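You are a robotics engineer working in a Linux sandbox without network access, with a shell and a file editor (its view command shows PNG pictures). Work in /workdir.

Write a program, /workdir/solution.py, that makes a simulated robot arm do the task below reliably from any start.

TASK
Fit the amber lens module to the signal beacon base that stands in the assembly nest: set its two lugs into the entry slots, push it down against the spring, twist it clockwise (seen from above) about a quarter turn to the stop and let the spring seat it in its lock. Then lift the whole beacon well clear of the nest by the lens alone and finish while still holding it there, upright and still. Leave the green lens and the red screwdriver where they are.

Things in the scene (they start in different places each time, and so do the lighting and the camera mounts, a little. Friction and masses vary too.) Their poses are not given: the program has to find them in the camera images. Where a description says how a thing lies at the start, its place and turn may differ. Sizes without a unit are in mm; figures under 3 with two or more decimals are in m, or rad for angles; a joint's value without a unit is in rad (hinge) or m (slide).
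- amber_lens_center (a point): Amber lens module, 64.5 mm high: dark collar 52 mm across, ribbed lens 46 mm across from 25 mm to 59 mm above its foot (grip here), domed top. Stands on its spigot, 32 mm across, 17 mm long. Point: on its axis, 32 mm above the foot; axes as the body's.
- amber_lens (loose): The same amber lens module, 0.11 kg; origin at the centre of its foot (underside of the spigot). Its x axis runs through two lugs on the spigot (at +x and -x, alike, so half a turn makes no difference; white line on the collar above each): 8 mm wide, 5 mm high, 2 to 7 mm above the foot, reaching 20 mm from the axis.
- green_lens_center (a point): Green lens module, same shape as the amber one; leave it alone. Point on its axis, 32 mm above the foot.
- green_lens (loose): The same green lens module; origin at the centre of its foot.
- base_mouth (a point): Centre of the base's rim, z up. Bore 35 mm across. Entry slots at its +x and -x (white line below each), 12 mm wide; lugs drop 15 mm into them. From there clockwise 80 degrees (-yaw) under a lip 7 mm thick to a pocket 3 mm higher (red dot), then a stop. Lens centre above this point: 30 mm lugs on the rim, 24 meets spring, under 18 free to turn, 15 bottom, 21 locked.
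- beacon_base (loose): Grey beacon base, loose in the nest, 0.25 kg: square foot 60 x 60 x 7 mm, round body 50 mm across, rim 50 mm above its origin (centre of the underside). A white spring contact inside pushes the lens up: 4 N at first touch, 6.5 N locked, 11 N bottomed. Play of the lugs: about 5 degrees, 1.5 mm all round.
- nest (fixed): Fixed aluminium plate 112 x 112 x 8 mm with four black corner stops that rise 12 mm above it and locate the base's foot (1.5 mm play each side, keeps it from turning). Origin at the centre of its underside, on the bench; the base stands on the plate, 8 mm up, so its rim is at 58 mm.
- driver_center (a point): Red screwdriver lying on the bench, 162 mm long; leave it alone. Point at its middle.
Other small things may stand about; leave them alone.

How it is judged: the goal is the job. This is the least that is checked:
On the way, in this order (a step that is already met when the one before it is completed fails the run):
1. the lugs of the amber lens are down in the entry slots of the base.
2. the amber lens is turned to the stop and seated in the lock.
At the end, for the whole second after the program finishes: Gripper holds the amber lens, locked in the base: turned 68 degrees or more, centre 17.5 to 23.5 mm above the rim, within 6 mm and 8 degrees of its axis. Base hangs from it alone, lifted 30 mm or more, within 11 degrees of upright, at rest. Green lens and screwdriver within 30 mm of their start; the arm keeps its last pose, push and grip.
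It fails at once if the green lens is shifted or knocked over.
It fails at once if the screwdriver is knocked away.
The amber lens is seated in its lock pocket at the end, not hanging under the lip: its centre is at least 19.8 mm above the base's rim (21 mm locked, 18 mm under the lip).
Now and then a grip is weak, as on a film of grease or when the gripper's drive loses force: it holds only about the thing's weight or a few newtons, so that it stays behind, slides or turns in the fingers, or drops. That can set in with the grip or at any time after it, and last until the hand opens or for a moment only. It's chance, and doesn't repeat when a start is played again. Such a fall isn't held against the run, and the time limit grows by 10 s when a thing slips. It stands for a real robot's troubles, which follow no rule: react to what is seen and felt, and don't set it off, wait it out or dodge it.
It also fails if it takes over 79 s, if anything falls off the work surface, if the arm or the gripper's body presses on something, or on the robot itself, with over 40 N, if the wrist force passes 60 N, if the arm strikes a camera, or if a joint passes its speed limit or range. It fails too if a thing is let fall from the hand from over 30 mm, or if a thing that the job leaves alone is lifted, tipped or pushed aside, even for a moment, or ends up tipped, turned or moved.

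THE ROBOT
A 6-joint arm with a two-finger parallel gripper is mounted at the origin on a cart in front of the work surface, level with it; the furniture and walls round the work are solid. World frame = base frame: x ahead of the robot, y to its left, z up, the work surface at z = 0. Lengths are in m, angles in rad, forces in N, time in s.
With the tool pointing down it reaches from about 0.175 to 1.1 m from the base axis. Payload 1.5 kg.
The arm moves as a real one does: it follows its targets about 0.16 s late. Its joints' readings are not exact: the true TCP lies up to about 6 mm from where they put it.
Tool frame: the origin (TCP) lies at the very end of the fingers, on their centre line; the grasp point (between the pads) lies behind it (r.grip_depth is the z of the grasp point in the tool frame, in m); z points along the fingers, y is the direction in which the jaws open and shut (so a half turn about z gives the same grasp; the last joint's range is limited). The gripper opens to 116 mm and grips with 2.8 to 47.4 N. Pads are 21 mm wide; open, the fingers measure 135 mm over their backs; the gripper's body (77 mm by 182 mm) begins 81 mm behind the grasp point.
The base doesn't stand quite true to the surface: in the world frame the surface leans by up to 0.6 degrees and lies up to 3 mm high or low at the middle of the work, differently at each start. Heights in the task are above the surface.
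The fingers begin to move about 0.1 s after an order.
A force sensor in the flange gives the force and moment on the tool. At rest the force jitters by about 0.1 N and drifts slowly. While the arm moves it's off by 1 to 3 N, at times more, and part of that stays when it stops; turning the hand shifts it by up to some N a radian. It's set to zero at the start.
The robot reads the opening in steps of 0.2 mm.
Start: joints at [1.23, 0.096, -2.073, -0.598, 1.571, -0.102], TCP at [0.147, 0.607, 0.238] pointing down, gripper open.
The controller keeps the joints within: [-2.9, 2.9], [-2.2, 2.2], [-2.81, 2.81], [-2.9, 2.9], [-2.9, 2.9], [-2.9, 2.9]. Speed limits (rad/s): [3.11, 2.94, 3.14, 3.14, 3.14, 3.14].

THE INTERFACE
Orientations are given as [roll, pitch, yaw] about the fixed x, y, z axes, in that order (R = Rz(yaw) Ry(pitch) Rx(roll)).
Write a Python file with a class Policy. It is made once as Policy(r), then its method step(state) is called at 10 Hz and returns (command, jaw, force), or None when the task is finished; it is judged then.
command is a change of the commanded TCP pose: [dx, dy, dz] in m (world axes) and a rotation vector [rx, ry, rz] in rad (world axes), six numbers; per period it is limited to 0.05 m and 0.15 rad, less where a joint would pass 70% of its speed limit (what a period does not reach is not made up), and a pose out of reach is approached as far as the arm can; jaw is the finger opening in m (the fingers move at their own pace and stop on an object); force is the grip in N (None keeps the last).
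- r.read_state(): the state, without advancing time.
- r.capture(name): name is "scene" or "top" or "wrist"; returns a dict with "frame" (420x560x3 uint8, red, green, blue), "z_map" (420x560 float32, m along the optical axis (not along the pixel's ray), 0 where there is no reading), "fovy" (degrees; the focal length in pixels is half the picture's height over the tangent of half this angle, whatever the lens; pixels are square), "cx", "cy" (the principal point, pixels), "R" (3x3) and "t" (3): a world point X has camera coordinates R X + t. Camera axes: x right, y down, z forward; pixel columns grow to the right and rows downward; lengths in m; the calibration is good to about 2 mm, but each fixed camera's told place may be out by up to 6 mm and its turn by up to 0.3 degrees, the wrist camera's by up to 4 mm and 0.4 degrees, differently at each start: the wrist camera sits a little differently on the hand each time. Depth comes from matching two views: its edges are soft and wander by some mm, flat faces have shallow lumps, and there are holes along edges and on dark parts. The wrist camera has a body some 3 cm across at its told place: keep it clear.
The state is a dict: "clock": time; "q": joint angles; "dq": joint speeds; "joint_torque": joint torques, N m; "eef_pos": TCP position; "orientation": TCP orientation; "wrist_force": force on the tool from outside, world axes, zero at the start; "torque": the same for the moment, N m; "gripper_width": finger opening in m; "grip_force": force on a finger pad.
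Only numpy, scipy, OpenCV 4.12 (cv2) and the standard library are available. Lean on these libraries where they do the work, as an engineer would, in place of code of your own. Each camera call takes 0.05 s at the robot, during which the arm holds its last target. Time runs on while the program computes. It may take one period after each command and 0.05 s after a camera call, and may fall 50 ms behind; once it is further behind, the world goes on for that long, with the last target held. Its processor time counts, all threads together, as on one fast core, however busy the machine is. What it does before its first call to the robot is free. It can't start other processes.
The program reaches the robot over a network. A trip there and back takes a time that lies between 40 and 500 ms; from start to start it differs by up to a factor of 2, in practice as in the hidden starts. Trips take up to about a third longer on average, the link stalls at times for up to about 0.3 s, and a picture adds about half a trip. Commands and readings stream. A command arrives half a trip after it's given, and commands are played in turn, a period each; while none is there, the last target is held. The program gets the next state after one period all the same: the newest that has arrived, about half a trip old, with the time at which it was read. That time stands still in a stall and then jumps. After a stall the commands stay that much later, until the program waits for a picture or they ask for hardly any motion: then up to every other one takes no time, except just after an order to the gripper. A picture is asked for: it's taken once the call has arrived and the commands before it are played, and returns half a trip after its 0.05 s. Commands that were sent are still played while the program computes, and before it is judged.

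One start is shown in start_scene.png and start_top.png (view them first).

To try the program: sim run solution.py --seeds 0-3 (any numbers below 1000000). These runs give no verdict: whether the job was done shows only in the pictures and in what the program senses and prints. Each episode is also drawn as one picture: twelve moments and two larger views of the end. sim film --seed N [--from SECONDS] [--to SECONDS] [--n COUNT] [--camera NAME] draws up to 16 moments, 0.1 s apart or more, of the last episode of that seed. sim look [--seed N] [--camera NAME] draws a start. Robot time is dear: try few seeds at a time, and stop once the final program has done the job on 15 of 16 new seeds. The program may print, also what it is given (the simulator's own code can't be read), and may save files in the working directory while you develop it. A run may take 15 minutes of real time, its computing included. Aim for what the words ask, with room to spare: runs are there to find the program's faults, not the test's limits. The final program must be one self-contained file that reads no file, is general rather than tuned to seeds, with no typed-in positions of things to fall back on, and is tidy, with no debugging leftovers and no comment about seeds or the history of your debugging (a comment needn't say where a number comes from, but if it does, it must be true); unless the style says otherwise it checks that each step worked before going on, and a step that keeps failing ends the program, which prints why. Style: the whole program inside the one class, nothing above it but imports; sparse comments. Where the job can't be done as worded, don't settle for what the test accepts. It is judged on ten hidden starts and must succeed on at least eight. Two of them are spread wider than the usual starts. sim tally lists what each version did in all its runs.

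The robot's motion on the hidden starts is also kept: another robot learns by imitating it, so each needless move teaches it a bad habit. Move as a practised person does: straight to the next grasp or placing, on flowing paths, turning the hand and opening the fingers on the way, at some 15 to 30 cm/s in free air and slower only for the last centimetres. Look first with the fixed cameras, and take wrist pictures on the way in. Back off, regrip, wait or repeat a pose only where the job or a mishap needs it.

View /workdir/start_scene.png

View /workdir/start_top.png

```bash
cd /workdir; ls -la; sim --help; sim run --help; sim look --help; sim film --help; nproc; python3 -V
```

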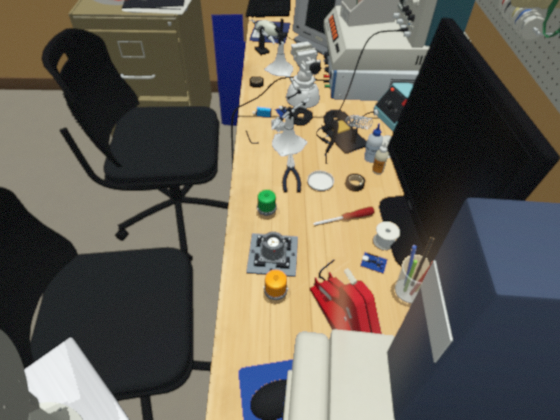

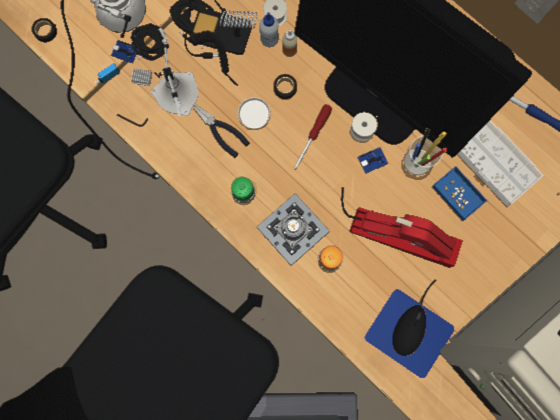

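```text
total 680
drwxr-xr-x  3 agent agent   4096 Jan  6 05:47 .
drwxr-xr-x 23 root  root    4096 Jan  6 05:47 ..
drwxr-xr-x  2 agent agent   4096 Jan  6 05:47 pics
-rw-r--r--  1 agent agent 350269 Jan  1  1970 start_scene.png
-rw-r--r--  1 agent agent 328051 Jan  1  1970 start_top.png
usage: sim [-h] {run,look,film,tally} ...

positional arguments:
  {run,look,film,tally}

options:
  -h, --help            show this help message and exit
usage: sim run [-h] [--seeds SEEDS] [--film] program

positional arguments:
  program

options:
  -h, --help     show this help message and exit
  --seeds SEEDS
  --film
usage: sim look [-h] [--seed SEED] [--camera CAMERA]

options:
  -h, --help       show this help message and exit
  --seed SEED
  --camera CAMERA
usage: sim film [-h] [--seed SEED] [--from START] [--to STOP] [--n N]
                [--camera CAMERA]

options:
  -h, --help       show this help message and exit
  --seed SEED
  --from START
  --to STOP
  --n N
  --camera CAMERA
4
Python 3.13.15
```

```bash
cd /workdir; mkdir -p d; cat > probe.py <<'E'
import numpy as np, pickle, time, os
class Policy:
    def __init__(s,r):
        s.r=r
        print([a for a in dir(r) if not a.startswith('_')], r.grip_depth)
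    def step(s,st):
        print(st)
        d={}
        for n in ('top','scene','wrist'):
            d[n]=s.r.capture(n); c=d[n]
            print(n,c['fovy'],c['cx'],c['cy'],np.round(-np.array(c['R']).T@c['t'],3),np.round(c['R'],3).tolist(),s.r.read_state()['clock'])
        d['st']=st
        pickle.dump(d,open('d/p%d.pkl'%len(os.listdir('d')),'wb'))
        return None
E
sim run probe.py --seeds 0-5; ls d pics; sim look --seed 1 --camera wrist
```

```text
seed 0: ran (2.43 s)
  peaks (forces smoothed over 0.04 s; joint_speed as a share of its limit): {'wrist_N': 0.02, 'joint_speed': 0.0}
  printed:
    ['IKError', 'capture', 'grip_depth', 'read_state'] -0.0115
    {'clock': 0.0, 'q': array([ 1.23048959,  0.09601333, -2.07381083, -0.59747249,  1.5708041 ,
           -0.10252698]), 'dq': array([ 0.00118563, -0.00064496, -0.00241427, -0.00093934, -0.00253678,
            0.0001792 ]), 'joint_torque': array([ 5.39388118e-03, -2.06617703e+01,  1.62619132e+01, -2.36972420e+00,
           -9.79881802e-03,  6.36309202e-03]), 'eef_pos': array([0.14710392, 0.60696269, 0.23769586]), 'orientation': array([-3.14142573e+00,  1.54638919e-03,  1.33301670e+00]), 'wrist_force': array([0., 0., 0.]), 'torque': array([-4.44335531e-05, -6.25194288e-04,  3.78186527e-04]), 'grip_force': 0.0, 'gripper_width': 0.1161}
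    top 35.924081630608946 278.77239002308704 206.56120382272454 [0.403 0.052 1.362] [[0.003, -1.0, -0.003], [-0.984, -0.002, -0.179], [0.179, 0.004, -0.984]] 0.2667
    scene 53.48551939900904 275.66839445478075 209.6975911929571 [ 0.176 -0.406  0.793] [[0.684, -0.729, -0.027], [-0.57, -0.51, -0.645], [0.456, 0.456, -0.764]] 0.6417
    wrist 53.33750341585467 283.6091195253305 211.15352033425822 [0.18  0.666 0.417] [[0.972, -0.236, -0.0], [-0.23, -0.947, 0.224], [-0.053, -0.217, -0.975]] 1.0167
seed 1: ran (2.53 s)
  peaks (forces smoothed over 0.04 s; joint_speed as a share of its limit): {'wrist_N': 0.02, 'joint_speed': 0.0}
  printed:
    ['IKError', 'capture', 'grip_depth', 'read_state'] -0.0115
    {'clock': 0.0, 'q': array([ 1.23050698,  0.09601879, -2.07382686, -0.59748428,  1.57081087,
           -0.1024937 ]), 'dq': array([-4.53062114e-04,  4.36726623e-04, -1.86348017e-03,  1.80805225e-05,
            2.42690686e-03,  1.67362475e-03]), 'joint_torque': array([-1.69693385e-01, -2.84290213e+01,  2.07625638e+01, -2.37493593e+00,
            2.75003362e-03,  1.47128551e-02]), 'eef_pos': array([0.14708991, 0.60696037, 0.23768523]), 'orientation': array([-3.14141806e+00,  1.55534438e-03,  1.33300081e+00]), 'wrist_force': array([0., 0., 0.]), 'torque': array([0.00724636, 0.00483063, 0.00273051]), 'grip_force': 0.0, 'gripper_width': 0.1161}
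    top 35.924081630608946 278.77239002308704 206.56120382272454 [0.414 0.05  1.356] [[-0.019, -1.0, 0.004], [-0.989, 0.018, -0.147], [0.147, -0.007, -0.989]] 0.2917
    scene 53.48551939900904 275.66839445478075 209.6975911929571 [ 0.199 -0.383  0.799] [[0.689, -0.724, -0.008], [-0.556, -0.522, -0.647], [0.464, 0.451, -0.762]] 0.7083
    wrist 53.33750341585467 283.6091195253305 211.15352033425822 [0.18  0.666 0.417] [[0.972, -0.236, -0.0], [-0.23, -0.947, 0.224], [-0.053, -0.217, -0.975]] 1.1167
seed 2: ran (2.74 s)
  peaks (forces smoothed over 0.04 s; joint_speed as a share of its limit): {'wrist_N': 0.03, 'joint_speed': 0.0}
  printed:
    ['IKError', 'capture', 'grip_depth', 'read_state'] -0.0115
    {'clock': 0.0, 'q': array([ 1.2305181 ,  0.09602685, -2.07381968, -0.59747383,  1.57079299,
           -0.10248364]), 'dq': array([-0.00043767, -0.00090906,  0.00075639,  0.00169705,  0.00159314,
           -0.00126612]), 'joint_torque': array([ 4.75259543e-02, -2.07591475e+01,  1.62411012e+01, -2.36829771e+00,
           -7.36857782e-03, -1.15035727e-02]), 'eef_pos': array([0.1470875 , 0.60696133, 0.2376826 ]), 'orientation': array([-3.14143470e+00,  1.56844623e-03,  1.33300187e+00]), 'wrist_force': array([0., 0., 0.]), 'torque': array([-0.00011124,  0.00105274,  0.00079386]), 'grip_force': 0.0, 'gripper_width': 0.1161}
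    top 35.924081630608946 278.77239002308704 206.56120382272454 [0.386 0.032 1.382] [[-0.029, -0.999, -0.015], [-0.984, 0.031, -0.176], [0.176, 0.01, -0.984]] 0.3417
    scene 53.48551939900904 275.66839445478075 209.6975911929571 [ 0.17  -0.408  0.797] [[0.694, -0.72, -0.002], [-0.55, -0.529, -0.646], [0.464, 0.45, -0.763]] 0.825
    wrist 53.33750341585467 283.6091195253305 211.15352033425822 [0.18  0.666 0.417] [[0.972, -0.236, -0.0], [-0.23, -0.947, 0.224], [-0.053, -0.217, -0.975]] 1.3
seed 3: ran (2.7 s)
  peaks (forces smoothed over 0.04 s; joint_speed as a share of its limit): {'wrist_N': 0.02, 'joint_speed': 0.0}
  printed:
    ['IKError', 'capture', 'grip_depth', 'read_state'] -0.0115
    {'clock': 0.0, 'q': array([ 1.23050171,  0.09602359, -2.07383241, -0.59747457,  1.57081892,
           -0.10250025]), 'dq': array([-0.00119846,  0.00102521,  0.0007566 , -0.00108668, -0.00098805,
           -0.00104433]), 'joint_torque': array([ 2.12862554e-01, -2.88692329e+01,  1.62477860e+01, -2.35132201e+00,
            8.49955106e-03, -2.23854783e-03]), 'eef_pos': array([0.14708945, 0.60695508, 0.23767742]), 'orientation': array([-3.14140799e+00,  1.57447365e-03,  1.33300209e+00]), 'wrist_force': array([0., 0., 0.]), 'torque': array([-0.00570465,  0.00089351,  0.0043488 ]), 'grip_force': 0.0, 'gripper_width': 0.1161}
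    top 35.924081630608946 278.77239002308704 206.56120382272454 [0.39  0.037 1.374] [[-0.012, -1.0, -0.008], [-0.985, 0.013, -0.172], [0.172, 0.006, -0.985]] 0.325
    scene 53.48551939900904 275.66839445478075 209.6975911929571 [ 0.173 -0.393  0.798] [[0.726, -0.688, 0.024], [-0.508, -0.559, -0.655], [0.464, 0.463, -0.755]] 0.8
    wrist 53.33750341585467 283.6091195253305 211.15352033425822 [0.18  0.666 0.417] [[0.972, -0.236, -0.0], [-0.23, -0.947, 0.224], [-0.053, -0.217, -0.975]] 1.2667
seed 4: ran (2.13 s)
  peaks (forces smoothed over 0.04 s; joint_speed as a share of its limit): {'wrist_N': 0.02, 'joint_speed': 0.0}
  printed:
    ['IKError', 'capture', 'grip_depth', 'read_state'] -0.0115
    {'clock': 0.0, 'q': array([ 1.23050836,  0.09601909, -2.07382642, -0.59746436,  1.57081155,
           -0.10250106]), 'dq': array([-8.20599941e-05,  6.63597077e-04, -1.04587623e-03,  2.84339101e-04,
           -9.38696588e-04,  4.64832937e-04]), 'joint_torque': array([-1.22238176e-01, -2.84418128e+01,  1.63480792e+01, -2.37196541e+00,
           -2.52647577e-02, -8.79023232e-03]), 'eef_pos': array([0.14708738, 0.60695629, 0.23768194]), 'orientation': array([-3.14141535e+00,  1.57495273e-03,  1.33300955e+00]), 'wrist_force': array([0., 0., 0.]), 'torque': array([ 0.00101196, -0.0018927 ,  0.00885693]), 'grip_force': 0.0, 'gripper_width': 0.1161}
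    top 35.924081630608946 278.77239002308704 206.56120382272454 [0.413 0.05  1.355] [[-0.032, -0.999, 0.005], [-0.984, 0.031, -0.175], [0.175, -0.011, -0.985]] 0.2
    scene 53.48551939900904 275.66839445478075 209.6975911929571 [ 0.192 -0.378  0.824] [[0.686, -0.728, -0.0], [-0.57, -0.537, -0.621], [0.452, 0.426, -0.784]] 0.4833
    wrist 53.33750341585467 283.6091195253305 211.15352033425822 [0.18  0.666 0.417] [[0.972, -0.236, -0.0], [-0.23, -0.947, 0.224], [-0.053, -0.217, -0.975]] 0.7583
seed 5: ran (2.3 s)
  peaks (forces smoothed over 0.04 s; joint_speed as a share of its limit): {'wrist_N': 0.03, 'joint_speed': 0.0}
  printed:
    ['IKError', 'capture', 'grip_depth', 'read_state'] -0.0115
    {'clock': 0.0, 'q': array([ 1.23050834,  0.0960141 , -2.07382209, -0.59749456,  1.57081349,
           -0.10251699]), 'dq': array([ 0.00050958,  0.00225811, -0.00056216, -0.00280724,  0.0006895 ,
           -0.0006423 ]), 'joint_torque': array([ 3.06204365e-03, -2.89743902e+01,  2.05964080e+01, -2.35372184e+00,
           -2.78571966e-02,  7.38026130e-03]), 'eef_pos': array([0.14709022, 0.60696568, 0.23769261]), 'orientation': array([-3.14141744e+00,  1.53543383e-03,  1.33302545e+00]), 'wrist_force': array([0., 0., 0.]), 'torque': array([-0.00852383, -0.00299792, -0.0007272 ]), 'grip_force': 0.0, 'gripper_width': 0.1161}
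    top 35.924081630608946 278.77239002308704 206.56120382272454 [0.38  0.036 1.38 ] [[-0.02, -1.0, -0.008], [-0.982, 0.021, -0.186], [0.186, 0.004, -0.983]] 0.2417
    scene 53.48551939900904 275.66839445478075 209.6975911929571 [ 0.183 -0.381  0.79 ] [[0.67, -0.742, -0.016], [-0.559, -0.491, -0.668], [0.488, 0.456, -0.744]] 0.575
    wrist 53.33750341585467 283.6091195253305 211.15352033425822 [0.18  0.666 0.417] [[0.972, -0.236, -0.0], [-0.23, -0.947, 0.224], [-0.053, -0.217, -0.975]] 0.9083
6 run
d:
p0.pkl
p1.pkl
p2.pkl
p3.pkl
p4.pkl
p5.pkl

pics:
picture: /workdir/pics/look_1.png
```

```bash
cd /workdir; cat > v.py <<'E'
import pickle,cv2,numpy as np
D=[pickle.load(open(f'd/p{i}.pkl','rb')) for i in range(6)]
for n in ('top','scene'):
    im=[d[n]['frame'][:,:,::-1] for d in D]
    cv2.imwrite(f'd/{n}.png',np.vstack([np.hstack(im[:3]),np.hstack(im[3:])]))
E
python3 v.py
```

View /workdir/d/top.png

View /workdir/d/scene.png

View /workdir/pics/look_1.png

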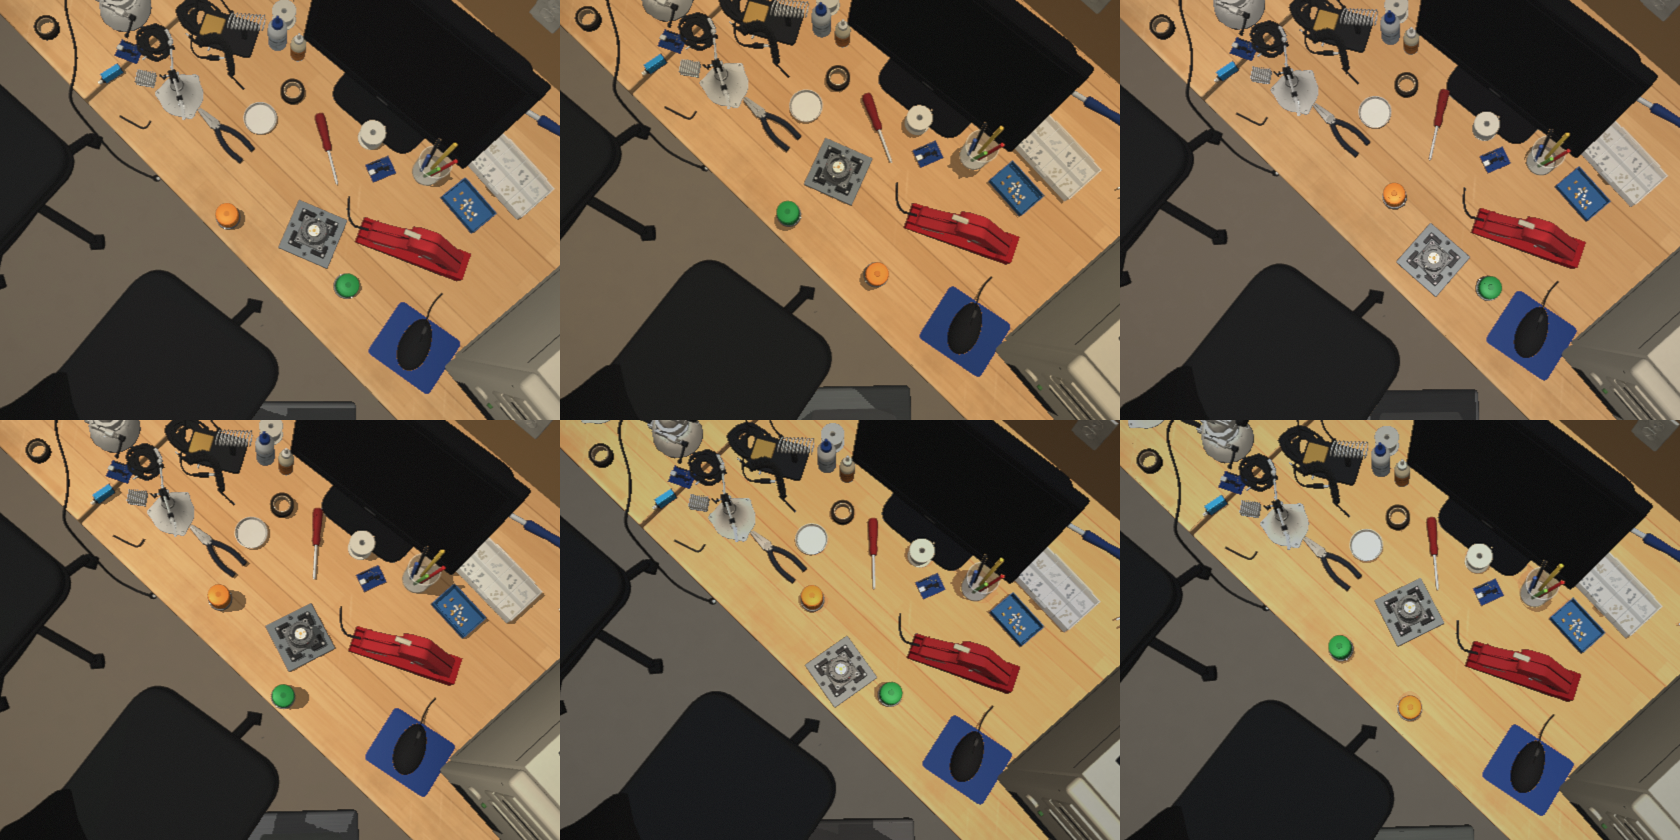

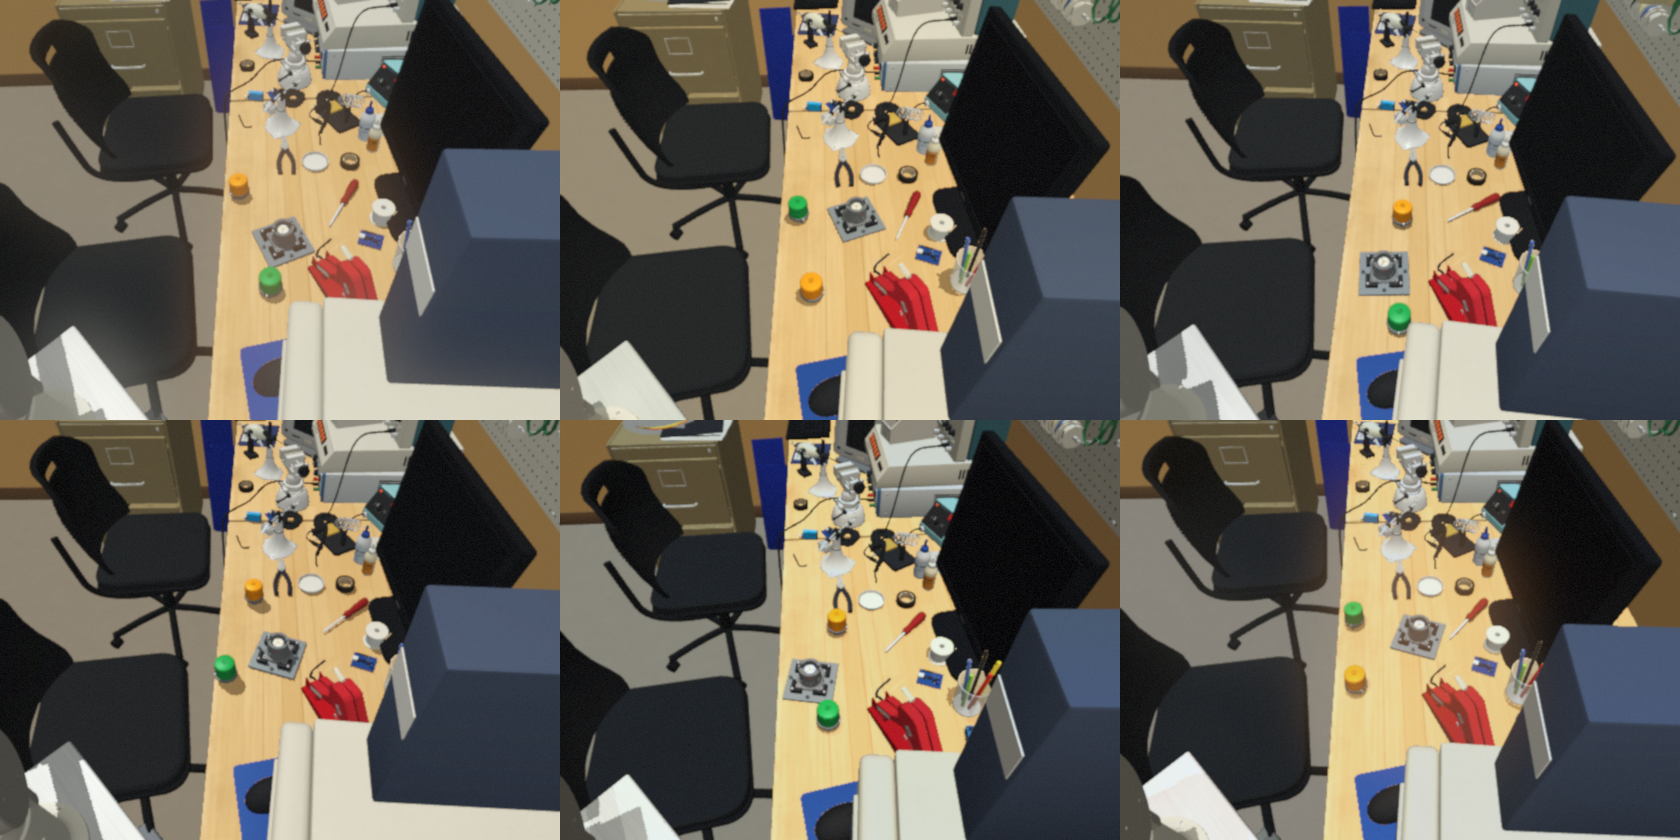

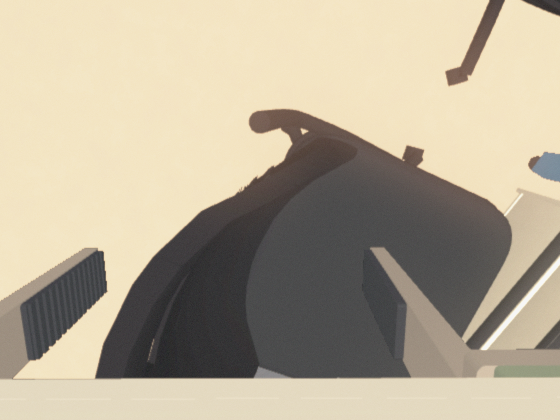

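```bash
cd /workdir; cat > v.py <<'E'
import pickle,cv2,numpy as np
from scipy.spatial.transform import Rotation as Ro
D=[pickle.load(open(f'd/p{i}.pkl','rb')) for i in range(6)]
def cloud(c):
    f=210/np.tan(np.radians(c['fovy'])/2); v,u=np.mgrid[:420,:560]; z=c['z_map']
    P=np.stack([(u-c['cx'])/f*z,(v-c['cy'])/f*z,z],-1)
    return (P-c['t'])@np.array(c['R'])
rows=[]
for d in D[:2]:
  r=[]
  for n in ('top','scene'):
    P=cloud(d[n]); h=cv2.applyColorMap(np.clip((P[...,2]+.02)/.12*255,0,255).astype('u1'),cv2.COLORMAP_TURBO); h[d[n]['z_map']==0]=0
    r.append(h)
  # world map
  M=np.full((420,560),-1.)
  for n in ('top','scene'):
    P=cloud(d[n])[d[n]['z_map']>0]; i=((1.15-P[:,0])/.003).astype(int); j=((.9-P[:,1])/.003).astype(int); k=(i>=0)&(i<420)&(j>=0)&(j<560)
    np.maximum.at(M,(i[k],j[k]),P[k,2])
  h=cv2.applyColorMap(np.clip((M+.1)/.7*255,0,255).astype('u1'),cv2.COLORMAP_TURBO)
  for x in np.arange(0,1.1,.1):
    for y in np.arange(-.7,.9,.1): cv2.circle(h,(int((.9-y)/.003),int((1.15-x)/.003)),3 if abs(x)+abs(y)<.01 else 1,(255,255,255),-1)
  r.append(h)
  rows.append(np.hstack(r))
cv2.imwrite('d/h.png',np.vstack(rows))
rows=[]
for d in D[:3]:
  rows.append(np.hstack([cv2.resize(d['top']['frame'][130:310,200:400,::-1],None,fx=4,fy=4,interpolation=cv2.INTER_CUBIC),cv2.resize(d['scene']['frame'][160:340,200:400,::-1],None,fx=4,fy=4,interpolation=cv2.INTER_CUBIC)]))
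cv2.imwrite('d/z.png',np.vstack(rows[:2]))
st=D[0]['st'];c=D[0]['wrist'];Rt=Ro.from_euler('xyz',st['orientation']).as_matrix()
print(Rt.T@(-c['R'].T@c['t']-st['eef_pos']),(c['R']@Rt).round(3))
E
python3 v.py
```

View /workdir/d/h.png

View /workdir/d/z.png

```text
[ 0.06517598  0.01802788 -0.17907058] [[-0.     1.     0.   ]
 [-0.975 -0.    -0.222]
 [-0.222 -0.     0.975]]
```

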